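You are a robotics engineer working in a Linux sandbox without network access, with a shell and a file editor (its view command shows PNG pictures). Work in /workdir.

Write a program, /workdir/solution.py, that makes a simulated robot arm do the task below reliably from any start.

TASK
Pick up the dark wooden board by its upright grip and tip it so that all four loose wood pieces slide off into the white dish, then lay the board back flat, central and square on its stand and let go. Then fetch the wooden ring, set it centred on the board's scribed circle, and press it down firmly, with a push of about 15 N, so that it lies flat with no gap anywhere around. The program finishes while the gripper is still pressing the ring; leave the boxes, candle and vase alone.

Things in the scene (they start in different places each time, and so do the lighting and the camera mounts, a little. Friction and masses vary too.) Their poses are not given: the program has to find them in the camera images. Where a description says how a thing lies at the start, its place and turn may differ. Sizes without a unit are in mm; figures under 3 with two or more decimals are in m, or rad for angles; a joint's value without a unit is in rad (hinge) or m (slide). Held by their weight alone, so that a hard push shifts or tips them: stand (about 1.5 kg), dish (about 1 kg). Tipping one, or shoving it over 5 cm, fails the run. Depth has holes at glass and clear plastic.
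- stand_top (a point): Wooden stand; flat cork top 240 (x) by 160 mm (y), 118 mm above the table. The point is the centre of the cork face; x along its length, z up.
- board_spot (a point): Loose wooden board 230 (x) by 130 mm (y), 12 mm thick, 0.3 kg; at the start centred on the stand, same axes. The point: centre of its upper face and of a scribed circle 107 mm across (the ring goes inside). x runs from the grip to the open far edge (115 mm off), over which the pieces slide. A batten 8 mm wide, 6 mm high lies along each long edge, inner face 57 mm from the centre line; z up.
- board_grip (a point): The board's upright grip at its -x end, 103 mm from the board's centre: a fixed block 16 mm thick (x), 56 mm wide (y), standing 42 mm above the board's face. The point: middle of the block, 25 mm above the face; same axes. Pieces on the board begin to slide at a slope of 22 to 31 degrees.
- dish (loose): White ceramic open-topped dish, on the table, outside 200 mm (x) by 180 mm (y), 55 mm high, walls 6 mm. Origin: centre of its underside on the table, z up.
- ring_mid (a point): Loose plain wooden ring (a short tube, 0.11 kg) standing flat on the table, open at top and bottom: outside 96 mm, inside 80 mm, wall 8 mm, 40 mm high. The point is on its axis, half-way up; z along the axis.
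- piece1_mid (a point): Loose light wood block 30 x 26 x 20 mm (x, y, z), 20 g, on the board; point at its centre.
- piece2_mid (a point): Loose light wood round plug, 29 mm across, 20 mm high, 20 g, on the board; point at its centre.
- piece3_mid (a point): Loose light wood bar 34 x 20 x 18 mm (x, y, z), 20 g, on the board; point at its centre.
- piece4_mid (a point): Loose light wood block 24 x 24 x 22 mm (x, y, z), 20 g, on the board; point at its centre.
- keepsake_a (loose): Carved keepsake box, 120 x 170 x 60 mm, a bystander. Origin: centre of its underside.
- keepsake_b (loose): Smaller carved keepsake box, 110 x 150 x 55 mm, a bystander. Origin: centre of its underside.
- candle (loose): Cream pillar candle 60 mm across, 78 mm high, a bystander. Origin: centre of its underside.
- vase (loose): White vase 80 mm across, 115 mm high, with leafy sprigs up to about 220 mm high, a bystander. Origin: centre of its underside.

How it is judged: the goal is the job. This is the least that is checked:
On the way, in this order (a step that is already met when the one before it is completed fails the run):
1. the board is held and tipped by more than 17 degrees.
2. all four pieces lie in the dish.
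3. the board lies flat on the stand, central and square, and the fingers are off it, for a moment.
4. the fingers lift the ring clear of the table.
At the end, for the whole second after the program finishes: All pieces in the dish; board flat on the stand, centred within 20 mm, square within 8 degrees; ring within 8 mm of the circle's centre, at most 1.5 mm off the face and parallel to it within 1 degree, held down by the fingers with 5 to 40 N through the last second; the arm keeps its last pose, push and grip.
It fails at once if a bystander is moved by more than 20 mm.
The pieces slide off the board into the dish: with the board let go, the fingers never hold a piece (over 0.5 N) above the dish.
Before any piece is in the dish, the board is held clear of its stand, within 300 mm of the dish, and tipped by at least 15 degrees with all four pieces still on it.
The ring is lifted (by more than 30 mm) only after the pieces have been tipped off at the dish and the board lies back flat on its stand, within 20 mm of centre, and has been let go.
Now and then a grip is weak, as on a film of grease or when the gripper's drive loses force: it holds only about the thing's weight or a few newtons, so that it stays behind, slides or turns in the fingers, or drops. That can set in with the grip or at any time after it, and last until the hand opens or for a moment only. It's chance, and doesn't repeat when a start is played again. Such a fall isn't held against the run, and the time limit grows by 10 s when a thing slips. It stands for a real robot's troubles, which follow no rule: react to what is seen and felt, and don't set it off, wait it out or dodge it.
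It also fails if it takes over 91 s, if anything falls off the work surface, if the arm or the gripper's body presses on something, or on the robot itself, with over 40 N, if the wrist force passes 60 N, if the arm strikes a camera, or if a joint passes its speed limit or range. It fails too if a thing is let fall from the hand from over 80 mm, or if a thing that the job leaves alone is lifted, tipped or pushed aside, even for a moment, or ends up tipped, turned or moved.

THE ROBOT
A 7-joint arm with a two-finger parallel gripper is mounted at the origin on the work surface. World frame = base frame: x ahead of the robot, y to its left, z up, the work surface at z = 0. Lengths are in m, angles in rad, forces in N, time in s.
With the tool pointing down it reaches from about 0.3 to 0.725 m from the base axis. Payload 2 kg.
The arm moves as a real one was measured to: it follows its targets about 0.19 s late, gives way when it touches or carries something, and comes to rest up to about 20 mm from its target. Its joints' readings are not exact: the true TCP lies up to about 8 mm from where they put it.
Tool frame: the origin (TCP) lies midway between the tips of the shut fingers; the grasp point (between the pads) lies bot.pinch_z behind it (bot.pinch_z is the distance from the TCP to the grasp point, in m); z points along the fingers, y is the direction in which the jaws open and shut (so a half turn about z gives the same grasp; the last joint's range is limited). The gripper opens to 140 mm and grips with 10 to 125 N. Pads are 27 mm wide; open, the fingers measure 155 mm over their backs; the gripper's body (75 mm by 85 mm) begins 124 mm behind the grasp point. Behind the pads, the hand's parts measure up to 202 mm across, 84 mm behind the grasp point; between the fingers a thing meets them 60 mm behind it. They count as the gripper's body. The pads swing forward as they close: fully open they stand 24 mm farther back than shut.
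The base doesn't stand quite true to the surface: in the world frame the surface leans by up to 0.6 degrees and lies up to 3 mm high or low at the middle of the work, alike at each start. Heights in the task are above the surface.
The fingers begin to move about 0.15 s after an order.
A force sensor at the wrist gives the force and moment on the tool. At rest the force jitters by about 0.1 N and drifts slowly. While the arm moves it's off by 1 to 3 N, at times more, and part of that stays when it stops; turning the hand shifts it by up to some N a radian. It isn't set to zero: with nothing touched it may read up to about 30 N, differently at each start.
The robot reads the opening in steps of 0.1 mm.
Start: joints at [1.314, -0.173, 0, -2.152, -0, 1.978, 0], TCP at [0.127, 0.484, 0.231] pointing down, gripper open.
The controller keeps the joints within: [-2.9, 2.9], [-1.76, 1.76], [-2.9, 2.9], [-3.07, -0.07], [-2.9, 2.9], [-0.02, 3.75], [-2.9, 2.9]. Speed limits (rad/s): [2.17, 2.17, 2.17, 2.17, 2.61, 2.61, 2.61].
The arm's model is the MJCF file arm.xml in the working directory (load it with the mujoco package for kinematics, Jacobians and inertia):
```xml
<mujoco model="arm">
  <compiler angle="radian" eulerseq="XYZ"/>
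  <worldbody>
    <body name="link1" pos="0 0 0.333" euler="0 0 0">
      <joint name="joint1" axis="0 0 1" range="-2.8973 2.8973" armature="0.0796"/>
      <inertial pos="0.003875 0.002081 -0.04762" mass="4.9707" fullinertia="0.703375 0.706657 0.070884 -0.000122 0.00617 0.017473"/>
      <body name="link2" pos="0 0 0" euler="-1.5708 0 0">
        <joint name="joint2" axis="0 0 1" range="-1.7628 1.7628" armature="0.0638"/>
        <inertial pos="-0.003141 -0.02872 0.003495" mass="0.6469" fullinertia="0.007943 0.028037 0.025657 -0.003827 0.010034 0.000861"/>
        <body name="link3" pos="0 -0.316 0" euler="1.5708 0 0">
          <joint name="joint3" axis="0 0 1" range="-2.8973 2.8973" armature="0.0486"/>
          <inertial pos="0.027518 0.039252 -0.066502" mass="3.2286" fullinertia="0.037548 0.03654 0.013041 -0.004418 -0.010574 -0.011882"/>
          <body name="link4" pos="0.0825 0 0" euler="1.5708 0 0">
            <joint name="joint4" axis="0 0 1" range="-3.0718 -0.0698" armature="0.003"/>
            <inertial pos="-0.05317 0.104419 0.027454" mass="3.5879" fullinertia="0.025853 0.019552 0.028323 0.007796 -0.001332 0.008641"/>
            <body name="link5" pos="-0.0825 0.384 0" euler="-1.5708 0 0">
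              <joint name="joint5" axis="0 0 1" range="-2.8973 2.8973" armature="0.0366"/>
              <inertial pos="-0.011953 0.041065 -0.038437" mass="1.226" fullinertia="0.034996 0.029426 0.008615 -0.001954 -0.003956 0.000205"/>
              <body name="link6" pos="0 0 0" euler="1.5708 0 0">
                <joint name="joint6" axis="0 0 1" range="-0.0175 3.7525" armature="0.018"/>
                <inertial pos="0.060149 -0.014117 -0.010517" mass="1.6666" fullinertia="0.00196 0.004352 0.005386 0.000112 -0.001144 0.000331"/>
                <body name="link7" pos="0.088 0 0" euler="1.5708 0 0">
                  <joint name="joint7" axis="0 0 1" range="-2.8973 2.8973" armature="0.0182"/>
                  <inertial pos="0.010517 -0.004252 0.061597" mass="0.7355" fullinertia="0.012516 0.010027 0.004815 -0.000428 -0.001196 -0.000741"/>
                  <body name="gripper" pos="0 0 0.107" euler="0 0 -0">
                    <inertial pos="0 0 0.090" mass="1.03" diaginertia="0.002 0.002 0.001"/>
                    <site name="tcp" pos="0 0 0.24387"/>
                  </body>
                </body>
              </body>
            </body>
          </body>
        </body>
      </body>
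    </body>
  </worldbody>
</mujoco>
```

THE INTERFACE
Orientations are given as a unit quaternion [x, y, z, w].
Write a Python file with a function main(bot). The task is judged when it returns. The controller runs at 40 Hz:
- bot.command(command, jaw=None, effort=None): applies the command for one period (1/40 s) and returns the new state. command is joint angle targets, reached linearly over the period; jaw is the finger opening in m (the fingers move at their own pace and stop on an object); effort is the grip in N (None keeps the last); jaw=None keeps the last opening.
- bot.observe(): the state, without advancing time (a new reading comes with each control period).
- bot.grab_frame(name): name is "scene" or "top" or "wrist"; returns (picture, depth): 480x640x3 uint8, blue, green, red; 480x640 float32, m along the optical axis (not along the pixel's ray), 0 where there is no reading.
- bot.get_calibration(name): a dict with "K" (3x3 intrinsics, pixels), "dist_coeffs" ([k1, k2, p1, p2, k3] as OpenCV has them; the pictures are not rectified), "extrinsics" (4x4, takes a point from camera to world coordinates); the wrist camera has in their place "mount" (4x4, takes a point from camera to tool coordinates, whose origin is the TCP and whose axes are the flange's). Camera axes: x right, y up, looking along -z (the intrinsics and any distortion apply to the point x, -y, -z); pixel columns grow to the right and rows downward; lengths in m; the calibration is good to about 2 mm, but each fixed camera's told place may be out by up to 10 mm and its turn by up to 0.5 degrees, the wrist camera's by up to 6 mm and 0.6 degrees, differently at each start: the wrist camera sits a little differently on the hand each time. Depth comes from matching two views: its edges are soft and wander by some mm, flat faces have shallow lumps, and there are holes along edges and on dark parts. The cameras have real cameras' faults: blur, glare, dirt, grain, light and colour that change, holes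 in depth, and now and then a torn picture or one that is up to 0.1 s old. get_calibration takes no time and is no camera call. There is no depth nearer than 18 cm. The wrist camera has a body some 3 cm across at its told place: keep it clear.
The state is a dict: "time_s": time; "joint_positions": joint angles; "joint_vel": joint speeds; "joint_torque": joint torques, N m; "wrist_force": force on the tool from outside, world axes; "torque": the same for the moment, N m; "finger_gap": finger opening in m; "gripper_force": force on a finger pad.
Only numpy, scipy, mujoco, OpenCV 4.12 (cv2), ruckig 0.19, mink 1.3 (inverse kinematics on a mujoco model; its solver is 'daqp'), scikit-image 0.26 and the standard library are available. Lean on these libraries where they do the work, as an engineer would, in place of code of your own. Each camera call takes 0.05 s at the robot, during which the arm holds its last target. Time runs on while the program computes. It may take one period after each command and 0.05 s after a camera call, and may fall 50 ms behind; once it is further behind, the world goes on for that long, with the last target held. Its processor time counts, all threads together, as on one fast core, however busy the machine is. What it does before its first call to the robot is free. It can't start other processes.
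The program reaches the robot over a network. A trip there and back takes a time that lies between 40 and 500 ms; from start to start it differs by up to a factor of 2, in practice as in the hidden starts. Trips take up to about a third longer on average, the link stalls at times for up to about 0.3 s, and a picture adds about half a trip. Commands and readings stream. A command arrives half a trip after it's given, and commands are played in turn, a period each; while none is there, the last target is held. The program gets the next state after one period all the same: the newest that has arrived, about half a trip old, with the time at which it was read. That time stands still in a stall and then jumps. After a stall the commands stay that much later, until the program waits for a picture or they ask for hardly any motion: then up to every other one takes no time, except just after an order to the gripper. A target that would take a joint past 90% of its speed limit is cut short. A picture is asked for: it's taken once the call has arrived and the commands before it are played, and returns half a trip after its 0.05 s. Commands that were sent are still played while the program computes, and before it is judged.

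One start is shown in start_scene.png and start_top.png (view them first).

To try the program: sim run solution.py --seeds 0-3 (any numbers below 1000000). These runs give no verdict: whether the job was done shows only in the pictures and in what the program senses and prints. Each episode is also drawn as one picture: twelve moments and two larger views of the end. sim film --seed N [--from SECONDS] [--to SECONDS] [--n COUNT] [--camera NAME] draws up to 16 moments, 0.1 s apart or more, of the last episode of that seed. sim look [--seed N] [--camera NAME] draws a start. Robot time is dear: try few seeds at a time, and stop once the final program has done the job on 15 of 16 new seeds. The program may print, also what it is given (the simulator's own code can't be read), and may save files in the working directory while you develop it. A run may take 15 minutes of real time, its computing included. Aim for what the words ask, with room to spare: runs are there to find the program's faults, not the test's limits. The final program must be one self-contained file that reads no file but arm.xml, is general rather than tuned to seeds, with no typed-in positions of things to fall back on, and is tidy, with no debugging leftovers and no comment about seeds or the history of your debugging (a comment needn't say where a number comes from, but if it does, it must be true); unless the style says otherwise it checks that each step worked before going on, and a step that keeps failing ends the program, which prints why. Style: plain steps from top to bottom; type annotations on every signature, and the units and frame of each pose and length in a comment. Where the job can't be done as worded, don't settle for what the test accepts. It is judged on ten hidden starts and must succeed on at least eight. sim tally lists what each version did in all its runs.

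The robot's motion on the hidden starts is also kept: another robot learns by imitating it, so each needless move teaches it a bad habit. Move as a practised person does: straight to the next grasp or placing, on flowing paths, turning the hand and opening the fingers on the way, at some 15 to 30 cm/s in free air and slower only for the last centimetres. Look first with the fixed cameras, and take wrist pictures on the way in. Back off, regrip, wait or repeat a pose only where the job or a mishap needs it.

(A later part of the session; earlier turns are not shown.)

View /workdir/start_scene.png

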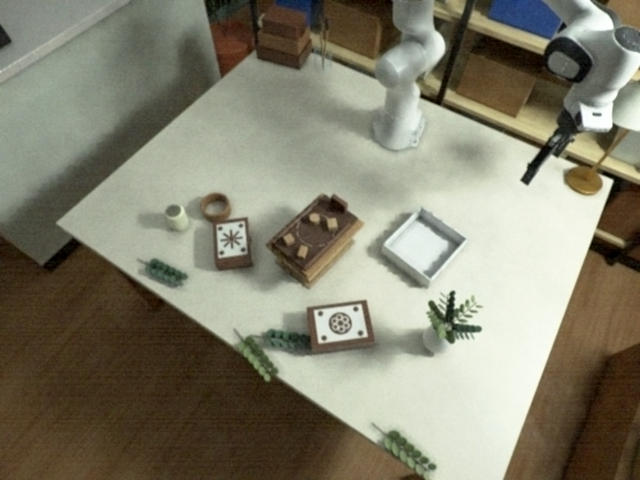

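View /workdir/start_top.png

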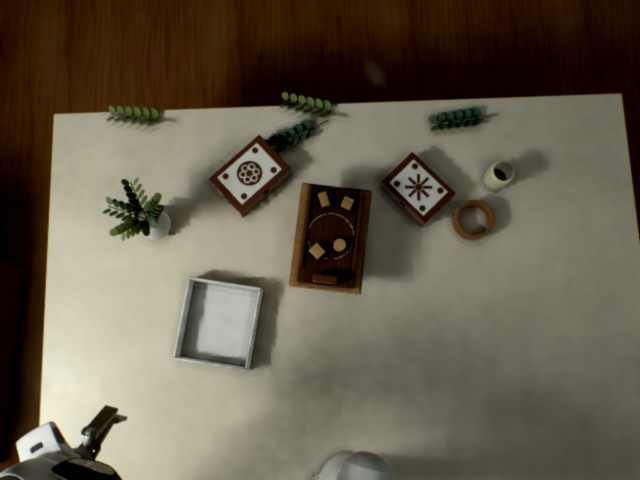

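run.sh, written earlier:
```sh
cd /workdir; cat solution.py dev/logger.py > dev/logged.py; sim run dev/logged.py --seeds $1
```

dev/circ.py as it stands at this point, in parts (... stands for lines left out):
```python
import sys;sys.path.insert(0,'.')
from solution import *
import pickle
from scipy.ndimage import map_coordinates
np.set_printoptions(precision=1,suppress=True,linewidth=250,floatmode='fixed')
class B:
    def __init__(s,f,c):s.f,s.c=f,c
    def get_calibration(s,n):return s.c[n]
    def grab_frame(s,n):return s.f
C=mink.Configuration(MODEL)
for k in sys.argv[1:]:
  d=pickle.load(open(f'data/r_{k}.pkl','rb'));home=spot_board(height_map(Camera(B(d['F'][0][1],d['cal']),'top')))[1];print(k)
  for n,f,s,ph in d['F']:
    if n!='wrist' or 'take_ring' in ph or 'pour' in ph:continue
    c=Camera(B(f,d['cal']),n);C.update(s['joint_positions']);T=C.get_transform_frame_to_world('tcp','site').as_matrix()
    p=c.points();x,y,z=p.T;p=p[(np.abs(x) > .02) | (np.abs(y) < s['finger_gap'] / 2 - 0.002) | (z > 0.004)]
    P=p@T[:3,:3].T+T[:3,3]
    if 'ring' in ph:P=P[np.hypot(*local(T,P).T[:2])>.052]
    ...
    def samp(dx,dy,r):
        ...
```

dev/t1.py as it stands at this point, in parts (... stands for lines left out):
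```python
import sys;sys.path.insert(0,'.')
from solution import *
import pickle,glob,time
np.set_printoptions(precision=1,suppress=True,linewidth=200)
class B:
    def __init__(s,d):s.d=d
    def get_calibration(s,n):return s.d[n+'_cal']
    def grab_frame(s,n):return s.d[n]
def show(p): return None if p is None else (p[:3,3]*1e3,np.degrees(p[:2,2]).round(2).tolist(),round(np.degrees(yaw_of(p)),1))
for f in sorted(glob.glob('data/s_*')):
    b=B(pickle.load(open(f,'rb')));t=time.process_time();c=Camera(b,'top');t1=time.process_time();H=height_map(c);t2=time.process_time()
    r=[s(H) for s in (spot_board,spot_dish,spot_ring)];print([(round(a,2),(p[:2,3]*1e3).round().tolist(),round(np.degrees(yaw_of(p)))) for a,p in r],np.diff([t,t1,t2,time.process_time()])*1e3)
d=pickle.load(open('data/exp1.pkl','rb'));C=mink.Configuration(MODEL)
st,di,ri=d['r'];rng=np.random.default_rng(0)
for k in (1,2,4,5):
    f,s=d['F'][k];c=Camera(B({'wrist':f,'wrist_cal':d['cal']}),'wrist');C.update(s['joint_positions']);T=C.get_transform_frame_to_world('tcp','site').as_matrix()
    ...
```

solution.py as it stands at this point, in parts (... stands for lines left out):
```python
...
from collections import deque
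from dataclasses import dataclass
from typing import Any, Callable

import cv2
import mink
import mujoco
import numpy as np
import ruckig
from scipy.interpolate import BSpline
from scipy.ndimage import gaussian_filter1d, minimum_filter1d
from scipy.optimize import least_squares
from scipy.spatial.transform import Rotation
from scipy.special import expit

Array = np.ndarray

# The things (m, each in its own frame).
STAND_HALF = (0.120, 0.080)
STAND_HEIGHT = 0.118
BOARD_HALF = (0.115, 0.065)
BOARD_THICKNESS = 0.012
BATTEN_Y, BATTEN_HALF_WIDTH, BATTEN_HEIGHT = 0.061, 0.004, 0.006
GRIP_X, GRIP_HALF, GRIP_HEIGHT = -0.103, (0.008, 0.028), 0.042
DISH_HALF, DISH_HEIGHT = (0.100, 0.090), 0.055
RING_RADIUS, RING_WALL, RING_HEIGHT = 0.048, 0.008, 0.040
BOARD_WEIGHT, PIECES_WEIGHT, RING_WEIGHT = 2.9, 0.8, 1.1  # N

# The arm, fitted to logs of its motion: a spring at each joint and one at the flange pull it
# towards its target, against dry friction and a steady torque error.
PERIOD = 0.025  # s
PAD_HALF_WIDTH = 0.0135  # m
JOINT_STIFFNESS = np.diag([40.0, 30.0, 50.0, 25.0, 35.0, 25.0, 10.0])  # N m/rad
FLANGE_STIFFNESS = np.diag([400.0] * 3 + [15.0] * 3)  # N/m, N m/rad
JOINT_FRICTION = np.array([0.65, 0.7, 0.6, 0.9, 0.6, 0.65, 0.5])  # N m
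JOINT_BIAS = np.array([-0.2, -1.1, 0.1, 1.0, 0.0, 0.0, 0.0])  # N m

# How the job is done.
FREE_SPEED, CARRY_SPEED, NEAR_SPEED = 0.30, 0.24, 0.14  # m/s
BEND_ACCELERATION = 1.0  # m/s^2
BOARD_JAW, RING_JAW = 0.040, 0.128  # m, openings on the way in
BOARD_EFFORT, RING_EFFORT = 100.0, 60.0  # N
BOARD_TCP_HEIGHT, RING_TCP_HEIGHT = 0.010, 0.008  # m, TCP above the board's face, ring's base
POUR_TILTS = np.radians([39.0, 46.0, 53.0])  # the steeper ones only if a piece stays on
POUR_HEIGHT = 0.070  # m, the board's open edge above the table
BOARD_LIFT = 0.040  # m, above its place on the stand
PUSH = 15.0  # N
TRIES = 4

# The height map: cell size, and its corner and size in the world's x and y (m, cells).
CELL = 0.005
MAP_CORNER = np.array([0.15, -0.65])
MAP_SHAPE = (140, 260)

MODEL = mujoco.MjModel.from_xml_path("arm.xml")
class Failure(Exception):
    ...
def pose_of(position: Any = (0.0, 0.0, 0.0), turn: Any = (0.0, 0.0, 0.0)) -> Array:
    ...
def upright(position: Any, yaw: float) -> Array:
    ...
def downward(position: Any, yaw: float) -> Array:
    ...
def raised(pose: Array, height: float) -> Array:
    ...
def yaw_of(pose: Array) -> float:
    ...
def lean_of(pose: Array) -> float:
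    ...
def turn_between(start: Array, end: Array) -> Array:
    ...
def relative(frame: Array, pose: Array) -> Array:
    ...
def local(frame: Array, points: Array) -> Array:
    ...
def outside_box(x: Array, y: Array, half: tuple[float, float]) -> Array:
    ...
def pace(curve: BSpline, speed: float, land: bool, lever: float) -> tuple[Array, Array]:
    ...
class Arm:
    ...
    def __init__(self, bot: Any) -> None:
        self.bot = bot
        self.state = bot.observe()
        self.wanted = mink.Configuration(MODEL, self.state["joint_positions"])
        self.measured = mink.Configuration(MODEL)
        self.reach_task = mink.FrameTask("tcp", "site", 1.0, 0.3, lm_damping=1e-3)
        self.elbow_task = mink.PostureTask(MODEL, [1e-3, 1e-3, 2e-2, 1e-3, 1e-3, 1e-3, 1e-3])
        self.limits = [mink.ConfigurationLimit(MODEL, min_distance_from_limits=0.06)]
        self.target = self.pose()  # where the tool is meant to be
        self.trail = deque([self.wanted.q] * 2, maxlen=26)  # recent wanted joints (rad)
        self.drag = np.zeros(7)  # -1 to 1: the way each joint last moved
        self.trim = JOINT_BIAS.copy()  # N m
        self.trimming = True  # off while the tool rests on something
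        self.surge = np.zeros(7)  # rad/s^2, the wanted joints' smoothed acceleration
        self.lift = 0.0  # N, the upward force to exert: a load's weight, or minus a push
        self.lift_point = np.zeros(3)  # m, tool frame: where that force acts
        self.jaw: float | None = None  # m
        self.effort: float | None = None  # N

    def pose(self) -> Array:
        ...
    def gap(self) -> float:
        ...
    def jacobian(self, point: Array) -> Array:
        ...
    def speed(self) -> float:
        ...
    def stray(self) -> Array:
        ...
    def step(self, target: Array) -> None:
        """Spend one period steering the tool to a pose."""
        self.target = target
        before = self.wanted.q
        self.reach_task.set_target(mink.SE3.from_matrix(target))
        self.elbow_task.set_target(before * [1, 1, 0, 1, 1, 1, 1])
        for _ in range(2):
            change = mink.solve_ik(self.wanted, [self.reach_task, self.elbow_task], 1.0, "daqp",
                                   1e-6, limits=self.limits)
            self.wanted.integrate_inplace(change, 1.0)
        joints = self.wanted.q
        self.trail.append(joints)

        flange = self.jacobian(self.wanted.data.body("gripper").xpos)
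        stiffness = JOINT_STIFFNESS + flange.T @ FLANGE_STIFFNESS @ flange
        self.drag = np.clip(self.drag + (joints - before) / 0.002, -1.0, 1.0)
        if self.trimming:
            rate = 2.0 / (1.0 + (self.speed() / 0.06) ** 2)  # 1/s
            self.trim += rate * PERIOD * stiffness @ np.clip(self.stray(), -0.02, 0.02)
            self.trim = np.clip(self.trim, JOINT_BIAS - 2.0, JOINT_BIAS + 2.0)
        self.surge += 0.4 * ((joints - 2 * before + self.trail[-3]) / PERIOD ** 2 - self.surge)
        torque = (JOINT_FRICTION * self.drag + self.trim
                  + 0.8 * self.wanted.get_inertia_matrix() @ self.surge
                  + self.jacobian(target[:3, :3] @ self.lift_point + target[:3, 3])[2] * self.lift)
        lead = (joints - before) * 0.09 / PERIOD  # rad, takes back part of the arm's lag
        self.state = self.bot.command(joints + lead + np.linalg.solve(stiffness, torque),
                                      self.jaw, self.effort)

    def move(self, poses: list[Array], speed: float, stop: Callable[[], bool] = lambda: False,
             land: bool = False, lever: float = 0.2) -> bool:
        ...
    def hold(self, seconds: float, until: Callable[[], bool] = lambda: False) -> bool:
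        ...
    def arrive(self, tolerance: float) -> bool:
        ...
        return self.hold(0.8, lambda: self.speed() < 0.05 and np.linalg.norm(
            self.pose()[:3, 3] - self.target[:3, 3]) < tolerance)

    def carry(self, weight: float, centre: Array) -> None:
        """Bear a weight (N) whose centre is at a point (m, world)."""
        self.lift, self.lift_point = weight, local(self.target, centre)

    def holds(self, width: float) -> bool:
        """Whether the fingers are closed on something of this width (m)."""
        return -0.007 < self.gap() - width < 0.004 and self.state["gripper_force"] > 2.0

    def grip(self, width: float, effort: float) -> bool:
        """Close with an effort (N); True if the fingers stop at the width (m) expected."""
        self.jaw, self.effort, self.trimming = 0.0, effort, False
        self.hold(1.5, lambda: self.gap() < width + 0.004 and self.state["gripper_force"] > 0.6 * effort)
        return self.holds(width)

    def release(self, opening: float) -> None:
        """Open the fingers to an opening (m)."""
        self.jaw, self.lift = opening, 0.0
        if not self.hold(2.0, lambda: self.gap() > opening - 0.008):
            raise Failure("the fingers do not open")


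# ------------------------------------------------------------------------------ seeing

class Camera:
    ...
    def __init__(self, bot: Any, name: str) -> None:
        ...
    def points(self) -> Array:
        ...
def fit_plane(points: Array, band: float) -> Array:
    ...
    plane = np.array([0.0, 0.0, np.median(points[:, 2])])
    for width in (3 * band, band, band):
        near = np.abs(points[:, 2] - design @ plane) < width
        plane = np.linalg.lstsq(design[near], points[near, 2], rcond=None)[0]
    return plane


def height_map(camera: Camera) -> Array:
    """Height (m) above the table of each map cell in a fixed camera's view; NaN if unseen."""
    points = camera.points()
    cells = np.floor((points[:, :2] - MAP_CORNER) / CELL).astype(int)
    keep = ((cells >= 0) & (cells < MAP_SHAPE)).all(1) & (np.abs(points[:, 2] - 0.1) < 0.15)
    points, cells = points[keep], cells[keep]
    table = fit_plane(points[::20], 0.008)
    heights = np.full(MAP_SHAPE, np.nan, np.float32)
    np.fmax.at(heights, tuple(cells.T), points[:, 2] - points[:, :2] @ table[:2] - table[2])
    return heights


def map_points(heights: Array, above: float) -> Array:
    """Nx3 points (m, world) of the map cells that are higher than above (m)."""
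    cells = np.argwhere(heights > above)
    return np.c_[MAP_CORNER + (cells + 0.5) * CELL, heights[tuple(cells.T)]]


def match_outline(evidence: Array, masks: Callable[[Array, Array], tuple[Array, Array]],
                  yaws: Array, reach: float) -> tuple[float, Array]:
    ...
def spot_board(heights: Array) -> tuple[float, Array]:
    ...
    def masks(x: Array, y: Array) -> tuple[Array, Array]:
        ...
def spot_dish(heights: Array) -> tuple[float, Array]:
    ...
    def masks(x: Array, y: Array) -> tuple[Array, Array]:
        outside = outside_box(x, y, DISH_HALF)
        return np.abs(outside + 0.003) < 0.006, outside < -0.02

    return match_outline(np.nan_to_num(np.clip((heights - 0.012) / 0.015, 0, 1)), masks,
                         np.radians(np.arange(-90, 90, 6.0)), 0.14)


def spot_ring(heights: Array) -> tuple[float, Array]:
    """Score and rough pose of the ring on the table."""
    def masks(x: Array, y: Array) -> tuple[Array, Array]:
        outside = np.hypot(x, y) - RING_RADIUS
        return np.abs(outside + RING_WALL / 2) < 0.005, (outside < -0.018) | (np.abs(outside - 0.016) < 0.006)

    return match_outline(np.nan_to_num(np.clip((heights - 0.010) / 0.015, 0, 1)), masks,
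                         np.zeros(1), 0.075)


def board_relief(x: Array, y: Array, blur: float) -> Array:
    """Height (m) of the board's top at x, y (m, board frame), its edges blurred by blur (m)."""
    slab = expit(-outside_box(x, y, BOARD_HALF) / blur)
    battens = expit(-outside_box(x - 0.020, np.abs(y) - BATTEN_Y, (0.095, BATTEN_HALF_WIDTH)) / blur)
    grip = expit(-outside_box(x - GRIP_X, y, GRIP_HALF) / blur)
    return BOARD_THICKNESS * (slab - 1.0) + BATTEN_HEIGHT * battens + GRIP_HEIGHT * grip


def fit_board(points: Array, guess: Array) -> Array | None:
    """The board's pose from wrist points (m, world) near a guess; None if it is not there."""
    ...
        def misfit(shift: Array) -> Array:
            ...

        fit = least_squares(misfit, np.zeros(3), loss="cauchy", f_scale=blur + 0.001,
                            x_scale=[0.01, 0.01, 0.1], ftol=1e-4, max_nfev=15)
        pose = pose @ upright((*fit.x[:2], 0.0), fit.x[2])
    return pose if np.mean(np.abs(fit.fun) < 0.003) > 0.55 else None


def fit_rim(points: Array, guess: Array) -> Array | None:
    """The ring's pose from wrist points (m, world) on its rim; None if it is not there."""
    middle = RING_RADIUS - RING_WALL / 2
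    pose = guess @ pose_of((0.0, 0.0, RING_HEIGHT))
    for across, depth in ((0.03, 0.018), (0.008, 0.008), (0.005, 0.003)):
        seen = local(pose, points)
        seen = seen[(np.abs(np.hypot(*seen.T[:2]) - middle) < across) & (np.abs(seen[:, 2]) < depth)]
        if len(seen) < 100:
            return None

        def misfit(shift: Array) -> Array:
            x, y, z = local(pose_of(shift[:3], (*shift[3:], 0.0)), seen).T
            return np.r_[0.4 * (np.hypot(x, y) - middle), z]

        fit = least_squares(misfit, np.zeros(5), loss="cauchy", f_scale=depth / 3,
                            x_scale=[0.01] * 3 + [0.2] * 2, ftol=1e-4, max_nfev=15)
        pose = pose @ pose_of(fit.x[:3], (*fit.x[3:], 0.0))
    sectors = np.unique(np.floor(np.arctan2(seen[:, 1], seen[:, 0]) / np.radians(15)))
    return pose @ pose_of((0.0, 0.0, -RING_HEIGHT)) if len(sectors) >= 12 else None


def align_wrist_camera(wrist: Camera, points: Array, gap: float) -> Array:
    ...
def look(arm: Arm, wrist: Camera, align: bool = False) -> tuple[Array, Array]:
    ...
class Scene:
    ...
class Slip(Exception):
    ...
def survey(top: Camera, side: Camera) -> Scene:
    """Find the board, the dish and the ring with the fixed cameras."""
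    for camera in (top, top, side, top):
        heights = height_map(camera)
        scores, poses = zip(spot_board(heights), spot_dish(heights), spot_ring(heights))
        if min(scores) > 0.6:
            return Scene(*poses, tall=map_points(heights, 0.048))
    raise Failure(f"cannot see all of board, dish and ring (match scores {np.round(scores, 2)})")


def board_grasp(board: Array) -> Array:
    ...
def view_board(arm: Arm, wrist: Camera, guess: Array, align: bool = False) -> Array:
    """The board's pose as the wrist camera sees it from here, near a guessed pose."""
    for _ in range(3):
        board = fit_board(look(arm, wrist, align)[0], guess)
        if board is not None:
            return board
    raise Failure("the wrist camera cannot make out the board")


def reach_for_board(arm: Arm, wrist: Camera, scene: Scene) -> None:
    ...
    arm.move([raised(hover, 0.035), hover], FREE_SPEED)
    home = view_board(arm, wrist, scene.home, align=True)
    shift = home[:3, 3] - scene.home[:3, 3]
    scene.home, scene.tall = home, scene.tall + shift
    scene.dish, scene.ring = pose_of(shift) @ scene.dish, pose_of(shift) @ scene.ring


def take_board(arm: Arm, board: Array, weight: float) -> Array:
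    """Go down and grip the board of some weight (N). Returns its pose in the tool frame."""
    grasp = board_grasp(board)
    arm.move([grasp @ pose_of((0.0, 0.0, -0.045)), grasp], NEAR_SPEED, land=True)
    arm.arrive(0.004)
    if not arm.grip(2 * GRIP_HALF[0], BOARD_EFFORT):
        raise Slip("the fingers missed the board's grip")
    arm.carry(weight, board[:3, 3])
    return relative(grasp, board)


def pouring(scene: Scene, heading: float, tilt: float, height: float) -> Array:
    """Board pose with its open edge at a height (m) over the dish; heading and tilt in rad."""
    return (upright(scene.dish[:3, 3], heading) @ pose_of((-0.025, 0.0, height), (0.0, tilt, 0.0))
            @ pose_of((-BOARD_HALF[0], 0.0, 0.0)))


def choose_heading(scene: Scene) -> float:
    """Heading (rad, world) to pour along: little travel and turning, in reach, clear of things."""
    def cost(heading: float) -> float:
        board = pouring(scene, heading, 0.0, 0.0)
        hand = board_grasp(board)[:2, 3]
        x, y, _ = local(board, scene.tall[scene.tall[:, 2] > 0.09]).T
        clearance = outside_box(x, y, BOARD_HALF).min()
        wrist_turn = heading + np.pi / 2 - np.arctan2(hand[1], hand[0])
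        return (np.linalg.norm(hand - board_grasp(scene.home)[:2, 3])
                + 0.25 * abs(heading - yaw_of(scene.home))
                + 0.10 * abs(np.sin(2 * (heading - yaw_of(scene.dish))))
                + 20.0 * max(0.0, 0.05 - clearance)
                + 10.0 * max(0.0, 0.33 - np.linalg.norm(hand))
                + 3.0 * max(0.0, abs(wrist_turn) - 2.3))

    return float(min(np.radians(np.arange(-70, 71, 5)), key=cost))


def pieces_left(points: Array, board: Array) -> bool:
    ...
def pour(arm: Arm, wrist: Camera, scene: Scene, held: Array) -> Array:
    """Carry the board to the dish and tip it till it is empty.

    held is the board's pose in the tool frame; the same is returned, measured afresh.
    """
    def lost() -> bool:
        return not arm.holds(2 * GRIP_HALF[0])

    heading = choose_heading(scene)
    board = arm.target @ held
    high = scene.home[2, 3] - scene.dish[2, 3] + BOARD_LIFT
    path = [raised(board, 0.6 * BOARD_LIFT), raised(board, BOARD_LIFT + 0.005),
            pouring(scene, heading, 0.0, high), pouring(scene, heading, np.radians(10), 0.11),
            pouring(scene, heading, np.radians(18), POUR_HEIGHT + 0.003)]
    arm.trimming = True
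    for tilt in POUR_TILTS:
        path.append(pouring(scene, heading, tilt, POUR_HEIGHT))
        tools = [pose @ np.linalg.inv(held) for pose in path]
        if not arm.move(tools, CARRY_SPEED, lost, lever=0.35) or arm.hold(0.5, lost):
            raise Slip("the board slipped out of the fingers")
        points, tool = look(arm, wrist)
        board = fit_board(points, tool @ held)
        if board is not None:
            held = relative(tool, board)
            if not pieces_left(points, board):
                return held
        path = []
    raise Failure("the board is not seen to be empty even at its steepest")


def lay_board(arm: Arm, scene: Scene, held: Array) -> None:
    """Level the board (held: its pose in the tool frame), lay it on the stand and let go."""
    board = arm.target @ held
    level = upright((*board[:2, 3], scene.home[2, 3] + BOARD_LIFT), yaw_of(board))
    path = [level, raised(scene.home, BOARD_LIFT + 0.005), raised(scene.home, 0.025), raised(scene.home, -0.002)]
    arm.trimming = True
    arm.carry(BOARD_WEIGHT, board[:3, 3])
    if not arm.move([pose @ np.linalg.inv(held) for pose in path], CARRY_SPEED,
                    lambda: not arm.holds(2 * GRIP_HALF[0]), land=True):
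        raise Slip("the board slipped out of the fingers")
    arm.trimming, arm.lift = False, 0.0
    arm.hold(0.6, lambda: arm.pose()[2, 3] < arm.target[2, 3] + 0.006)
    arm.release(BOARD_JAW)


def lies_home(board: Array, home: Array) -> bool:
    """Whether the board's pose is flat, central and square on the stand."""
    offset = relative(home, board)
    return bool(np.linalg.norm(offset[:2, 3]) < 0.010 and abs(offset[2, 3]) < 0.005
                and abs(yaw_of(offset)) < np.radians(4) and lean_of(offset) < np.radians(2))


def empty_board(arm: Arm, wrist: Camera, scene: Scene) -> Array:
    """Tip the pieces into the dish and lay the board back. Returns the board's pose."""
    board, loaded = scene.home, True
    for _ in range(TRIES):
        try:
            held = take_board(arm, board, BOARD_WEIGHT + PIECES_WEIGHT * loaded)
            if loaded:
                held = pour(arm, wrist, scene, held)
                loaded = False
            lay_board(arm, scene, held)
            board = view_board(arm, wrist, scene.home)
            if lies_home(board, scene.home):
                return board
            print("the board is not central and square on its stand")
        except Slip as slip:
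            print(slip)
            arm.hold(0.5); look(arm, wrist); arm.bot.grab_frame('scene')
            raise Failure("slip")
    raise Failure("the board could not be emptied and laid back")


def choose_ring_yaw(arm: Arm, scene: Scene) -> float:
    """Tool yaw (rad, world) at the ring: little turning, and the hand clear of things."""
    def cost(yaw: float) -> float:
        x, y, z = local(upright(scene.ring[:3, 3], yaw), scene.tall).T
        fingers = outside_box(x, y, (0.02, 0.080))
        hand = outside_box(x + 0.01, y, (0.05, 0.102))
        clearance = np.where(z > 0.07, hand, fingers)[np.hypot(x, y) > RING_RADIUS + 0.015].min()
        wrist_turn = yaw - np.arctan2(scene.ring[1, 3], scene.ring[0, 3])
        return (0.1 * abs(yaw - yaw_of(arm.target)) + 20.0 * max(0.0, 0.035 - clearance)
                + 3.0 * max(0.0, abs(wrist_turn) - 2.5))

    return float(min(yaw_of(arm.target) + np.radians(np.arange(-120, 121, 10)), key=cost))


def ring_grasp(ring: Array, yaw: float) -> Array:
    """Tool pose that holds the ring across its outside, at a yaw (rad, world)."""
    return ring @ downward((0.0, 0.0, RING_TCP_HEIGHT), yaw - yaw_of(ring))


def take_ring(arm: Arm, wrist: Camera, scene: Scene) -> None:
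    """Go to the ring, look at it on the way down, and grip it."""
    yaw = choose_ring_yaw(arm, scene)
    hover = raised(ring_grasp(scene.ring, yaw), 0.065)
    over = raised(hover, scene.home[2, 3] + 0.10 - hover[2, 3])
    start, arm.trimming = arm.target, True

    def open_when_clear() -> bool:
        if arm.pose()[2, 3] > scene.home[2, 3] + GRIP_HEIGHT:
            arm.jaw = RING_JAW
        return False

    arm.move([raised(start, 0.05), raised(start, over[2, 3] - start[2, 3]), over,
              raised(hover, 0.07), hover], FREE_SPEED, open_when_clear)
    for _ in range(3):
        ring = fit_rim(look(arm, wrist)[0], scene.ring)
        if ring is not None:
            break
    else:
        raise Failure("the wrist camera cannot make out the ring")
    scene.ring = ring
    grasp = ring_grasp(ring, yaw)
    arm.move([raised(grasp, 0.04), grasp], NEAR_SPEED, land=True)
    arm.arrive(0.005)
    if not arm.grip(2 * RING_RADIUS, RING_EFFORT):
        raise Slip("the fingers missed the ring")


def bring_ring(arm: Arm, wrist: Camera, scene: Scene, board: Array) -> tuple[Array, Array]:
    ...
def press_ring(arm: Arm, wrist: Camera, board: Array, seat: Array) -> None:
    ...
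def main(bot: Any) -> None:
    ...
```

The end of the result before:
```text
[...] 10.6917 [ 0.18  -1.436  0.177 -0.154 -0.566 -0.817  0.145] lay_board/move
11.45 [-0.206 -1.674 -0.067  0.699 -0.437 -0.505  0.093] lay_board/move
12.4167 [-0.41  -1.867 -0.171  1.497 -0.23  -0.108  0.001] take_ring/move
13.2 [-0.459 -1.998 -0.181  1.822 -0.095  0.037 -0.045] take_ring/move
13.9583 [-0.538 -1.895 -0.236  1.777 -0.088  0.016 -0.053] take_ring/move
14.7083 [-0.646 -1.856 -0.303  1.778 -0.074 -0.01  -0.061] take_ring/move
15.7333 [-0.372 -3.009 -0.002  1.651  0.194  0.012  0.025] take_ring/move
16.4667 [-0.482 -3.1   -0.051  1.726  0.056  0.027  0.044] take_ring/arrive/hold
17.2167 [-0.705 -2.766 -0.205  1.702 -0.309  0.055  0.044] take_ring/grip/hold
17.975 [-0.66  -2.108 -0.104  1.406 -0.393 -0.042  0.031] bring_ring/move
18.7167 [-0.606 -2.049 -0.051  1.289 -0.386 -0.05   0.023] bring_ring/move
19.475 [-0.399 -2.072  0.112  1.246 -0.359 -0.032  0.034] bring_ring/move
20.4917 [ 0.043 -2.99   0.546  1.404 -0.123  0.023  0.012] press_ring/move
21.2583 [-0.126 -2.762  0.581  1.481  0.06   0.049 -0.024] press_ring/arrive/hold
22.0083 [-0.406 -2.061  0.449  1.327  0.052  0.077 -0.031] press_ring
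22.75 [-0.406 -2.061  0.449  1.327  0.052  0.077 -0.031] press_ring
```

```bash
cd /workdir; python - <<'E'
s=open('solution.py').read()
def R(a,b):
    global s
    assert s.count(a)==1,(a,s.count(a));s=s.replace(a,b)
def between(a,b,new):
    global s
    i=s.index(a);j=s.index(b,i) if b else len(s);s=s[:i]+new+s[j:]
R("[0.65, 0.7, 0.6, 0.9, 0.6, 0.65, 0.5]","[0.80, 1.00, 0.68, 0.90, 0.76, 0.70, 0.52]")
R("[-0.2, -1.1, 0.1, 1.0, 0.0, 0.0, 0.0]","[-0.22, -1.50, 0.14, 0.99, -0.16, 0.05, 0.0]")
R("self.trim = JOINT_BIAS.copy()  # N m","self.trim = np.zeros(7)  # N m, learnt from what error remains")
between("            rate = 2.0 /","        self.surge +=","""            rush = np.linalg.norm(joints - self.trail[-16]) / (15 * PERIOD)  # rad/s
            calm = 1.0 / (1.0 + (rush / 0.15) ** 2)
            self.trim += PERIOD * (2.0 * calm * stiffness @ self.stray() - (1.0 - calm) * self.trim)
            self.trim = np.clip(self.trim, -1.5, 1.5)
""")
R("[self.wanted.q] * 2, maxlen=26","[self.wanted.q] * 24, maxlen=24")
R("self.drag + self.trim","self.drag + JOINT_BIAS + self.trim")
R("0.040, 0.128","0.040, 0.124")
between("    def holds(","    def release(",'''    def holds(self, width: float) -> bool:
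        """Whether the fingers are closed on something of this width (m); the pads give a little."""
        return -0.007 < self.gap() - width < 0.004

    def grip(self, width: float, effort: float) -> bool:
        """Close with an effort (N); True if the fingers press firmly at the width (m) expected."""
        self.jaw, self.effort, self.trimming = 0.0, effort, False
        return self.hold(1.2, lambda: self.holds(width) and self.state["gripper_force"] > 0.6 * effort)

    def feels(self, force: float) -> Callable[[], bool]:
        """A test of whether the wrist force has changed by more than force (N) since now."""
        before = self.state["wrist_force"].copy()
        return lambda: bool(np.linalg.norm(self.state["wrist_force"] - before) > force)

''')
between("def height_map(","def map_points(",'''def rasterise(points: Array) -> Array:
    """Map of the greatest z (m) of the points (m, world) in each cell; NaN where there is none."""
    cells = np.floor((points[:, :2] - MAP_CORNER) / CELL).astype(int)
    keep = ((cells >= 0) & (cells < MAP_SHAPE)).all(1)
    heights = np.full(MAP_SHAPE, np.nan, np.float32)
    np.fmax.at(heights, tuple(cells[keep].T), points[keep, 2])
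    return heights


def height_map(points: Array) -> Array:
    """Map of heights (m) above the table, from points (m, world) that mostly lie on it."""
    points = points[np.abs(points[:, 2] - 0.1) < 0.15]
    table = fit_plane(points[points[:, 2] < 0.04][::20], 0.008)
    return rasterise(np.c_[points[:, :2], points[:, 2] - points[:, :2] @ table[:2] - table[2]])


''')
between("def spot_ring(","def board_relief(",'''def spot_ring(heights: Array) -> tuple[float, Array]:
    """Score and rough pose of the ring, standing on the table or on anything else."""
    def masks(x: Array, y: Array) -> tuple[Array, Array]:
        outside = np.hypot(x, y) - RING_RADIUS
        return (np.abs(outside + RING_WALL / 2) < 0.005,
                (outside < -0.018) | (np.abs(outside - 0.016) < 0.006))

    nearest = distance_transform_edt(np.isnan(heights), return_distances=False, return_indices=True)
    filled = heights[tuple(nearest)]
    ground = grey_opening(filled, size=(7, 7))
    score, ring = match_outline(np.clip((filled - ground - 0.008) / 0.012, 0, 1), masks, np.zeros(1), 0.075)
    return score, raised(ring, float(ground[tuple(((ring[:2, 3] - MAP_CORNER) / CELL).astype(int))]))


''')
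R("import gaussian_filter1d, minimum_filter1d","import distance_transform_edt, gaussian_filter1d, grey_opening, minimum_filter1d")
R("def fit_rim(",'''def search_board(points: Array) -> Array | None:
    """The board's pose, wherever it lies face up among wrist points (m, world); else None."""
    def masks(x: Array, y: Array) -> tuple[Array, Array]:
        outside = outside_box(x, y, BOARD_HALF)
        return outside < -0.008, np.abs(outside - 0.012) < 0.008

    random = np.random.default_rng(0)
    rest = points[np.abs(points[:, 2] - 0.09) < 0.11][::6]
    for _ in range(7):  # the largest flat faces in turn, each found by RANSAC
        if len(rest) < 150:
            break
        firsts = rest[random.integers(len(rest), size=150)]
        others = rest[KDTree(rest).query(firsts, 100)[1][:, random.integers(30, 100, size=2)]]
        normals = np.cross(others[:, 0] - firsts, others[:, 1] - firsts)
        normals /= np.copysign(np.linalg.norm(normals, axis=1) + 1e-12, normals[:, 2])[:, None]
        on_face = np.abs(rest @ normals.T - (firsts * normals).sum(1)) < 0.003
        best = np.argmax(on_face.sum(0) * (normals[:, 2] > 0.6))
        centre, rest = rest[on_face[:, best]].mean(0), rest[~on_face[:, best]]
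        turn = Rotation.align_vectors([normals[best]], [[0.0, 0.0, 1.0]])[0].as_rotvec()
        face = pose_of(centre, turn) @ pose_of((-centre[0], -centre[1], 0.0))
        level = np.abs(rasterise(local(face, points)) - 0.002) < 0.007
        score, guess = match_outline(level, masks, np.radians(np.arange(-90, 90, 10)), 0.16)
        for flip in (0.0, np.pi) if score > 0.35 else ():
            board = fit_board(points, face @ guess @ upright((0.0, 0.0, 0.0), flip))
            if board is not None:
                x, y, z = local(board, points).T
                if np.sum((outside_box(x - GRIP_X, y, GRIP_HALF) < 0) & (np.abs(z - GRIP_HEIGHT) < 0.004)) > 40:
                    return board
    return None


def fit_rim(''')
R("from scipy.spatial.transform","from scipy.spatial import KDTree\nfrom scipy.spatial.transform")
R("height_map(camera)\n","height_map(camera.points())\n")
between("def take_board(","def pouring(",'''def take_board(arm: Arm, board: Array, weight: float) -> Array:
    """Go down and grip the board of some weight (N). Returns its pose in the tool frame."""
    grasp = board_grasp(board)
    approach = grasp @ pose_of((0.0, 0.0, -0.045))
    arm.jaw, arm.trimming = BOARD_JAW, True
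    if not arm.move([*detour(arm.target, approach), grasp], NEAR_SPEED, arm.feels(BUMP), land=True):
        raise Slip("the hand met something on its way to the board's grip")
    arm.arrive(0.005)
    if not arm.grip(2 * GRIP_HALF[0], BOARD_EFFORT):
        raise Slip("the fingers got no firm hold of the board's grip")
    arm.carry(weight, board[:3, 3])
    return relative(grasp, board)


def detour(start: Array, end: Array) -> list[Array]:
    """Tool poses that lead to end; by way of a height above everything if it is not close by."""
    if np.linalg.norm(end[:2, 3] - start[:2, 3]) < 0.04:
        return [end]
    return [raised(start, max(0.0, CLEAR_HEIGHT - start[2, 3])), raised(end, CLEAR_HEIGHT - end[2, 3]),
            raised(end, 0.6 * (CLEAR_HEIGHT - end[2, 3])), end]


def lifting(board: Array, home: Array) -> list[Array]:
    """Board poses that take it straight up from a pose, to level and higher than its stand."""
    rise = max(0.0, home[2, 3] - board[2, 3]) + BOARD_LIFT
    return [raised(board, rise - 0.4 * BOARD_LIFT),
            upright(raised(board, rise + 0.005)[:3, 3], yaw_of(board))]


''')
R("pose_of((-0.025, 0.0, height)","pose_of((-0.03, 0.0, height)")
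R("""    board = arm.target @ held
    high =""","    high =")
R("[raised(board, 0.6 * BOARD_LIFT), raised(board, BOARD_LIFT + 0.005),","[*lifting(arm.target @ held, scene.home),")
R("lever=0.35","lever=0.5")
between("def lay_board(","def lies_home(",'''def lay_board(arm: Arm, scene: Scene, held: Array, way: list[Array]) -> None:
    """Take the board past some poses of it, lay it on the stand and let go.

    held is the board's pose in the tool frame.
    """
    path = [*way, *(raised(scene.home, height) for height in (BOARD_LIFT + 0.005, 0.025, -0.002))]
    arm.trimming = True
    if not arm.move([pose @ np.linalg.inv(held) for pose in path], CARRY_SPEED,
                    lambda: not arm.holds(2 * GRIP_HALF[0]), land=True):
        raise Slip("the board slipped in the fingers")
    arm.trimming, arm.lift = False, 0.0
    arm.hold(0.6, lambda: arm.pose()[2, 3] < arm.target[2, 3] + 0.006)
    arm.release(BOARD_JAW)


''')
R("offset[:2, 3]) < 0.010","offset[:2, 3]) < 0.012")
between("def empty_board(","def choose_ring_yaw(",'''def let_go(arm: Arm, scene: Scene, width: float, opening: float) -> None:
    """After a slip, open to an opening (m); a thing of some width (m) still held is set down first."""
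    arm.hold(0.3)
    arm.trimming, arm.lift = False, 0.0
    if arm.jaw == 0.0 and arm.gap() > width - 0.012:
        drop = scene.dish[2, 3] + 0.01 - arm.target[2, 3]
        arm.move([raised(arm.target, min(drop, -0.001))], 0.05, arm.feels(6.0))
    arm.move([arm.pose()], NEAR_SPEED)
    arm.release(opening)
    arm.trimming = True


def find_board(arm: Arm, wrist: Camera, scene: Scene) -> tuple[Array, bool]:
    """After a slip, rise and look for the board. Returns its pose and whether pieces lie on it."""
    let_go(arm, scene, 2 * GRIP_HALF[0], BOARD_JAW)
    spot, yaw = arm.target[:2, 3], yaw_of(arm.target)
    ahead = np.array([np.sin(yaw), -np.cos(yaw)])  # the way the board pointed
    for place in ((*spot, max(CLEAR_HEIGHT, arm.target[2, 3])), (*spot + 0.12 * ahead, 0.32)):
        arm.move([arm.target @ pose_of((0.0, 0.0, -0.03)), downward(place, yaw)], FREE_SPEED)
        points = look(arm, wrist)[0]
        board = search_board(points)
        if board is not None:
            break
    else:
        raise Failure("the board fell and is not to be seen face up")
    if lean_of(board) > np.radians(45) or abs(yaw_of(board)) > np.radians(110):
        raise Failure("the board fell so that its grip cannot be reached")
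    return board, pieces_left(points, board)


def empty_board(arm: Arm, wrist: Camera, scene: Scene) -> Array:
    """Tip the pieces into the dish and lay the board back. Returns the board's pose."""
    board, loaded = scene.home, True
    for _ in range(TRIES):
        try:
            held = take_board(arm, board, BOARD_WEIGHT + PIECES_WEIGHT * loaded)
            way = lifting(board, scene.home)
            if loaded:
                held = pour(arm, wrist, scene, held)
                board = arm.target @ held
                arm.carry(BOARD_WEIGHT, board[:3, 3])
                way = [upright((*board[:2, 3], scene.home[2, 3] + BOARD_LIFT), yaw_of(board))]
            lay_board(arm, scene, held, way)
            board, loaded = view_board(arm, wrist, scene.home), False
        except Slip as slip:
            print(slip)
            board, loaded = find_board(arm, wrist, scene)
        print('DEV board vs home', np.round(relative(scene.home, board)[:3, 3] * 1e3, 1), np.round(np.degrees(turn_between(scene.home, board)), 1), loaded)
        if not loaded and lies_home(board, scene.home):
            return board
    raise Failure("the board could not be emptied and laid back on its stand")


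''')
R("""    raise Failure("the wrist camera cannot make out the board")""","""    raise Slip("the wrist camera cannot make out the board on its stand")""")
between("def take_ring(",None,'''def reach_for_ring(arm: Arm, wrist: Camera, scene: Scene) -> Array:
    """Go over the ring, opening the fingers on the way, and look at it. Returns the grasp pose."""
    def open_when_clear() -> bool:
        if arm.pose()[2, 3] > scene.home[2, 3] + GRIP_HEIGHT:
            arm.jaw = RING_JAW
        return False

    yaw = choose_ring_yaw(arm, scene)
    arm.trimming = True
    path = detour(arm.target, raised(ring_grasp(scene.ring, yaw), 0.06))
    if arm.target[2, 3] < path[0][2, 3] - 0.06:
        path.insert(0, raised(arm.target, 0.05))
    arm.move(path, FREE_SPEED, open_when_clear)
    for _ in range(3):
        ring = fit_rim(look(arm, wrist)[0], scene.ring)
        if ring is not None:
            scene.ring = ring
            return ring_grasp(ring, yaw)
    raise Slip("the wrist camera cannot make out the ring")


def take_ring(arm: Arm, scene: Scene, grasp: Array) -> None:
    """Go down to the grasp pose and grip the ring."""
    if not arm.move([raised(grasp, 0.04), grasp], NEAR_SPEED, arm.feels(BUMP), land=True):
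        raise Slip("the hand met something on its way to the ring")
    arm.arrive(0.006)
    if not arm.grip(2 * RING_RADIUS, RING_EFFORT):
        raise Slip("the fingers got no firm hold of the ring")
    arm.carry(RING_WEIGHT, scene.ring[:3, 3])


def view_ring_and_board(arm: Arm, wrist: Camera, held: Array, board: Array) -> tuple[Array, Array]:
    """The ring's pose in the tool frame and the board's in the world, from guesses of both."""
    for _ in range(3):
        points, tool = look(arm, wrist)
        ring = fit_rim(points, tool @ held)
        seen = fit_board(points[np.hypot(*local(tool @ held, points).T[:2]) > RING_RADIUS + 0.004], board)
        if ring is not None and seen is not None:
            return relative(tool, ring), seen
    raise Slip("the ring is not seen in the fingers over the board")


def bring_ring(arm: Arm, wrist: Camera, scene: Scene, board: Array) -> tuple[Array, Array]:
    """Carry the ring over the circle. Returns its pose in the tool frame, and the board's pose."""
    start, arm.trimming = arm.target, True
    hover = raised(ring_grasp(board, yaw_of(start)), 0.025)
    path = [hover]
    if np.linalg.norm(hover[:2, 3] - start[:2, 3]) > 0.02:
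        rise = hover[2, 3] + 0.05 - start[2, 3]
        path = [raised(start, 0.7 * rise), raised(start, rise), raised(hover, 0.05), hover]
    if not arm.move(path, FREE_SPEED, lambda: not arm.holds(2 * RING_RADIUS)):
        raise Slip("the ring slipped out of the fingers")
    return view_ring_and_board(arm, wrist, relative(start, scene.ring), board)


def press_ring(arm: Arm, wrist: Camera, held: Array, board: Array) -> None:
    """Set the ring (held: its pose in the tool frame) on the circle and push on it."""
    def push() -> float:
        return float(arm.state["wrist_force"][2] - unloaded)

    def check_grip() -> None:
        if not arm.holds(2 * RING_RADIUS) or arm.pose()[2, 3] < seat[2, 3] - 0.005:
            raise Slip("the fingers slid down the ring")

    unloaded = arm.state["wrist_force"][2] + RING_WEIGHT  # N, the reading with nothing held
    for _ in range(TRIES):
        yaw = yaw_of(relative(board, arm.target @ held))
        seat = board @ upright((0.0, 0.0, 0.0), yaw) @ np.linalg.inv(held)
        arm.move([raised(seat, 0.012), seat], NEAR_SPEED, land=True)
        arm.trimming, arm.lift_point = False, held[:3, 3]
        extra = 0.0  # N, makes up for what the arm's friction takes from the push
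        for elapsed in np.arange(0.0, 1.5, PERIOD):
            if elapsed > 0.9:
                extra += 1.5 * PERIOD * (PUSH - push())
            arm.lift = -(PUSH * min(1.0, elapsed / 0.6) + extra)
            arm.step(seat)
            check_grip()
        held, board = view_ring_and_board(arm, wrist, held, board)
        check_grip()
        offset = relative(board, arm.pose() @ held)
        print(f"ring {1e3 * np.linalg.norm(offset[:2, 3]):.1f} mm off centre, {1e3 * offset[2, 3]:.1f} mm "
              f"off the face, leaning {np.degrees(lean_of(offset)):.1f} degrees, pushed with {push():.1f} N")
        if (np.linalg.norm(offset[:2, 3]) < 0.005 and offset[2, 3] < 0.001
                and lean_of(offset) < np.radians(0.8) and abs(push() - PUSH) < 5.0):
            return
        arm.trimming, arm.lift = True, RING_WEIGHT
        arm.move([raised(seat, 0.015)], NEAR_SPEED)
    raise Slip("the ring does not sit flat and central")


def find_ring(arm: Arm, cameras: list[Camera], wrist: Camera, scene: Scene) -> Array:
    """After a slip, rise and look for the ring. Returns its rough pose."""
    let_go(arm, scene, 2 * RING_RADIUS, RING_JAW)
    rise = max(0.0, min(0.06, CLEAR_HEIGHT - arm.target[2, 3]))
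    arm.move([downward(raised(arm.target, rise)[:3, 3], yaw_of(arm.target))], FREE_SPEED)
    for camera in (wrist, *cameras, wrist, *cameras):
        score, ring = spot_ring(height_map(look(arm, wrist)[0] if camera is wrist else camera.points()))
        if score > 0.6:
            return raised(ring, scene.dish[2, 3])
    raise Failure("the ring fell and is not to be seen standing anywhere")


def seat_ring(arm: Arm, cameras: list[Camera], wrist: Camera, scene: Scene, board: Array) -> None:
    """Fetch the ring and press it on the board's circle; ends with the arm pushing."""
    for _ in range(TRIES):
        try:
            take_ring(arm, scene, reach_for_ring(arm, wrist, scene))
            held, board = bring_ring(arm, wrist, scene, board)
            press_ring(arm, wrist, held, board)
            return
        except Slip as slip:
            print(slip)
            scene.ring = find_ring(arm, cameras, wrist, scene)
    raise Failure("the ring could not be pressed on the board")


def main(bot: Any) -> None:
    """Do the job; if a step cannot be done, print why and stop."""
    top, side, wrist = (Camera(bot, name) for name in ("top", "scene", "wrist"))
    arm = Arm(bot)
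    try:
        scene = survey(top, side)
        reach_for_board(arm, wrist, scene)
        board = empty_board(arm, wrist, scene)
        seat_ring(arm, [top, side], wrist, scene, board)
    except (Failure, Slip) as failure:
        print(f"stopped: {failure}")
''')
R("PUSH = 15.0  # N\n","CLEAR_HEIGHT = 0.235  # m, world: a TCP this high passes over the stand and board\nBUMP = 12.0  # N, a wrist force that stops an approach\nPUSH = 15.0  # N\n")
open('solution.py','w').write(s)
E
sed -i 's/height_map(c)/height_map(c.points())/' dev/t1.py; sed -i "s/'top')))\[1\]/'top').points()))[1]/" dev/circ.py; OMP_NUM_THREADS=1 python dev/t1.py | head -12
cat > dev/t2.py <<'E'
exec(open('dev/circ.py').read().split('for k in sys')[0]);import time
for k in (17098,66687):
  d=pickle.load(open(f'data/r_{k}.pkl','rb'))
  for n,f,s,ph in d['F'][1:]:
    c=Camera(B(f,d['cal']),n);C.update(s['joint_positions']);T=C.get_transform_frame_to_world('tcp','site').as_matrix()
    p=c.points();x,y,z=p.T;p=p[(np.abs(x) > .02) | (np.abs(y) < s['finger_gap'] / 2 - 0.002) | (z > 0.004)]
    P=p@T[:3,:3].T+T[:3,3];t=time.process_time();b=search_board(P);t=time.process_time()-t;sc,r=spot_ring(height_map(P))
    print(ph,None if b is None else b[:3,3]*1e3,round(t,2),round(sc,2),r[:3,3]*1e3)
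E
OMP_NUM_THREADS=1 python dev/t2.py
```

```text
[(0.83, [532.0, 73.0], 15), (0.91, [478.0, -168.0], -6), (0.96, [582.0, 372.0], 0)] [ 38.1  37.  114.1]
[(0.77, [578.0, 83.0], -15), (0.85, [438.0, -322.0], 12), (0.97, [432.0, 272.0], 0)] [ 34.9  36.1 117.2]
[(0.79, [582.0, -37.0], -7), (0.87, [522.0, 368.0], 12), (0.98, [442.0, -298.0], 0)] [ 24.9  39.6 111.6]
[(0.86, [558.0, 52.0], -15), (0.87, [397.0, -283.0], 12), (0.98, [372.0, 282.0], 0)] [ 26.2  43.8 126.9]
[(0.8, [562.0, 83.0], 7), (0.91, [512.0, -278.0], 0), (0.95, [388.0, 233.0], 0)] [ 28.8  45.9 131.6]
[(0.81, [638.0, -42.0], -15), (0.91, [473.0, -262.0], 6), (0.96, [392.0, 252.0], 0)] [ 28.1  47.  127. ]
[(0.81, [598.0, 12.0], 7), (0.86, [408.0, -353.0], 0), (0.97, [538.0, 288.0], 0)] [ 27.3  45.1 132.2]
[(0.85, [538.0, -12.0], -7), (0.88, [458.0, 332.0], 12), (0.97, [568.0, -338.0], 0)] [ 28.2  52.  130. ]
[(0.86, [518.0, -93.0], -15), (0.78, [372.0, 202.0], 12), (0.97, [422.0, -422.0], 0)] [ 27.5  43.5 127.7]
[(0.83, [568.0, 73.0], 0), (0.88, [468.0, 422.0], 12), (0.98, [507.0, -308.0], 0)] [ 26.6  39.3 109.2]
[(0.76, [568.0, 37.0], -15), (0.91, [362.0, 378.0], 0), (0.98, [448.0, -353.0], 0)] [ 24.3  36.9 110.3]
[(0.89, [552.0, -52.0], 0), (0.9, [422.0, 388.0], 6), (0.94, [362.0, -378.0], 0)] [ 25.1  37.2 110.6]
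reach_for_board/view_board/look/points [544.7  55.9 132.9] 0.38 0.4 [477.5  52.5 129.8]
pour/look/points [ 380.9 -185.3  138.5] 0.22 0.3 [247.5 -72.5 152.6]
view_board/look/points [538.4  55.3 132.4] 0.18 0.36 [ 557.5 -137.5    5.1]
take_ring/look/points None 0.67 0.94 [597.5 352.5   0.2]
bring_ring/look/points [540.6  50.6 132.7] 0.36 0.78 [542.5  57.5 129.7]
press_ring/look/points [539.5  51.2 132.2] 0.19 0.88 [537.5  52.5 130.1]
reach_for_board/view_board/look/points [ 589.8 -199.4    2.3] 0.13 0.38 [ 517.5 -212.5    5.2]
pour/look/points [ 401.9 -173.1  137.6] 0.22 0.31 [502.5  62.5  -0.9]
view_board/look/points [ 592.1 -193.2    1.2] 0.11 0.41 [ 517.5 -212.5    5.3]
take_ring/look/points None 0.7 0.94 [382.5 247.5   0.1]
bring_ring/look/points [ 592.1 -200.1    1.8] 0.15 0.79 [622.5 -37.5 130.0]
press_ring/look/points None 0.85 0.88 [622.5 -47.5 130.2]
```

```bash
cd /workdir; python - <<'E'
s=open('solution.py').read()
i=s.index("            if board is not None:\n                x, y, z = local(board, points).T");j=s.index("    return None\n\n\ndef fit_rim")
s=s[:i]+"            if board is not None and has_grip_and_edges(board):\n                return board\n"+s[j:]
s=s.replace("""    random = np.random.default_rng(0)
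""","""    def has_grip_and_edges(board: Array) -> bool:
        x, y, z = local(board, points).T
        grip = z[outside_box(x - GRIP_X, y, GRIP_HALF) < -0.002]
        beyond = z[np.abs(outside_box(x, y, BOARD_HALF) - 0.008) < 0.004]
        return (np.sum(np.abs(grip - GRIP_HEIGHT) < 0.004) > max(25, 0.4 * len(grip))
                and np.sum(beyond < -0.007) > 0.6 * len(beyond))

    random = np.random.default_rng(0)
""")
open('solution.py','w').write(s)
E
OMP_NUM_THREADS=1 python dev/t2.py; bash dev/run.sh 5-12
```

```text
reach_for_board/view_board/look/points [544.7  55.9 132.9] 0.45 0.4 [477.5  52.5 129.8]
pour/look/points [ 380.9 -185.3  138.5] 0.31 0.3 [247.5 -72.5 152.6]
view_board/look/points [538.4  55.3 132.4] 0.23 0.36 [ 557.5 -137.5    5.1]
take_ring/look/points None 0.84 0.94 [597.5 352.5   0.2]
bring_ring/look/points [540.6  50.6 132.7] 0.45 0.78 [542.5  57.5 129.7]
press_ring/look/points [539.5  51.2 132.2] 0.23 0.88 [537.5  52.5 130.1]
reach_for_board/view_board/look/points [627.3 -46.0 129.8] 0.25 0.38 [ 517.5 -212.5    5.2]
pour/look/points [ 401.9 -173.1  137.6] 0.23 0.31 [502.5  62.5  -0.9]
view_board/look/points [622.8 -46.4 129.4] 0.26 0.41 [ 517.5 -212.5    5.3]
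take_ring/look/points None 0.6 0.94 [382.5 247.5   0.1]
bring_ring/look/points [621.9 -49.4 130.0] 0.29 0.79 [622.5 -37.5 130.0]
press_ring/look/points None 0.75 0.88 [622.5 -47.5 130.2]
seed 5: ran (29.72 s, 0.46 s of it while the program computed)
  peaks (forces smoothed over 0.04 s; joint_speed as a share of its limit): {'wrist_N': 19.11, 'joint_speed': 0.63}
  printed:
    the hand met something on its way to the board's grip
    DEV board vs home [-1.4 -1.1 -0.2] [-0.  0. -0.] True
    DEV board vs home [ 0.3 -0.5 -0.2] [ 0.   0.  -0.1] False
    ring 2.5 mm off centre, -0.3 mm off the face, leaning 0.2 degrees, pushed with 14.9 N
    log 37177
seed 6: ran (25.54 s, 0.28 s of it while the program computed)
  peaks (forces smoothed over 0.04 s; joint_speed as a share of its limit): {'wrist_N': 14.93, 'joint_speed': 0.64}
  printed:
    DEV board vs home [ 1.4 -0.3 -0.2] [-0.   0.   0.1] False
    ring 1.9 mm off centre, -0.4 mm off the face, leaning 0.3 degrees, pushed with 14.9 N
    log 91277
seed 7: ran (24.92 s, 0.21 s of it while the program computed)
  peaks (forces smoothed over 0.04 s; joint_speed as a share of its limit): {'wrist_N': 15.14, 'joint_speed': 0.54}
  printed:
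    DEV board vs home [ 0.1  0.1 -0.2] [-0.   0.1  0. ] False
    ring 0.7 mm off centre, -0.4 mm off the face, leaning 0.2 degrees, pushed with 15.0 N
    log 74653
seed 8: ran (34.51 s, 1.02 s of it while the program computed)
  peaks (forces smoothed over 0.04 s; joint_speed as a share of its limit): {'wrist_N': 15.04, 'joint_speed': 0.56}
  printed:
    the board slipped out of the fingers
    DEV board vs home [-0.7 -4.9  0.4] [-0.2 -0.  -0.6] True
    DEV board vs home [0.7 1.2 0.1] [ 0.1  0.  -0. ] False
    ring 1.4 mm off centre, -0.4 mm off the face, leaning 0.3 degrees, pushed with 14.8 N
    log 56493
seed 9: ran (30.91 s, 0.49 s of it while the program computed)
  peaks (forces smoothed over 0.04 s; joint_speed as a share of its limit): {'wrist_N': 14.87, 'joint_speed': 0.45}
  printed:
    the board slipped out of the fingers
    DEV board vs home [ 1.2 -0.7 -0.7] [-0.   0.1 -0.1] True
    DEV board vs home [ 0.6  0.6 -0.5] [ 0.   0.  -0.3] False
    ring 2.3 mm off centre, -0.4 mm off the face, leaning 0.2 degrees, pushed with 15.0 N
    log 67006
seed 10: ran (26.54 s, 0.26 s of it while the program computed)
  peaks (forces smoothed over 0.04 s; joint_speed as a share of its limit): {'wrist_N': 14.64, 'joint_speed': 0.49}
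  printed:
    DEV board vs home [ 0.7  0.5 -0.6] [ 0.1  0.  -0.1] False
    ring 2.0 mm off centre, -0.4 mm off the face, leaning 0.3 degrees, pushed with 14.6 N
    log 9225
seed 11: ran (27.43 s, 0.3 s of it while the program computed)
  peaks (forces smoothed over 0.04 s; joint_speed as a share of its limit): {'wrist_N': 15.29, 'joint_speed': 0.4}
  printed:
    DEV board vs home [ 0.7 -0.4  0.6] [-0.  -0.   0.1] False
    ring 1.6 mm off centre, -0.2 mm off the face, leaning 0.3 degrees, pushed with 14.9 N
    log 85954
seed 12: ran (25.0 s, 0.33 s of it while the program computed)
  peaks (forces smoothed over 0.04 s; joint_speed as a share of its limit): {'wrist_N': 14.9, 'joint_speed': 0.49}
  printed:
    DEV board vs home [ 0.7  0.4 -0.3] [ 0.   0.  -0.3] False
    ring 1.4 mm off centre, -0.4 mm off the face, leaning 0.4 degrees, pushed with 15.0 N
    log 12518
seed 5 drawn, picture: /workdir/pics/film_28_5.png
seed 6 drawn, picture: /workdir/pics/film_28_6.png
seed 7 drawn, picture: /workdir/pics/film_28_7.png
seed 8 drawn, picture: /workdir/pics/film_28_8.png
seed 9 drawn, picture: /workdir/pics/film_28_9.png
seed 10 drawn, picture: /workdir/pics/film_28_10.png
seed 11 drawn, picture: /workdir/pics/film_28_11.png
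seed 12 drawn, picture: /workdir/pics/film_28_12.png
8 run
```

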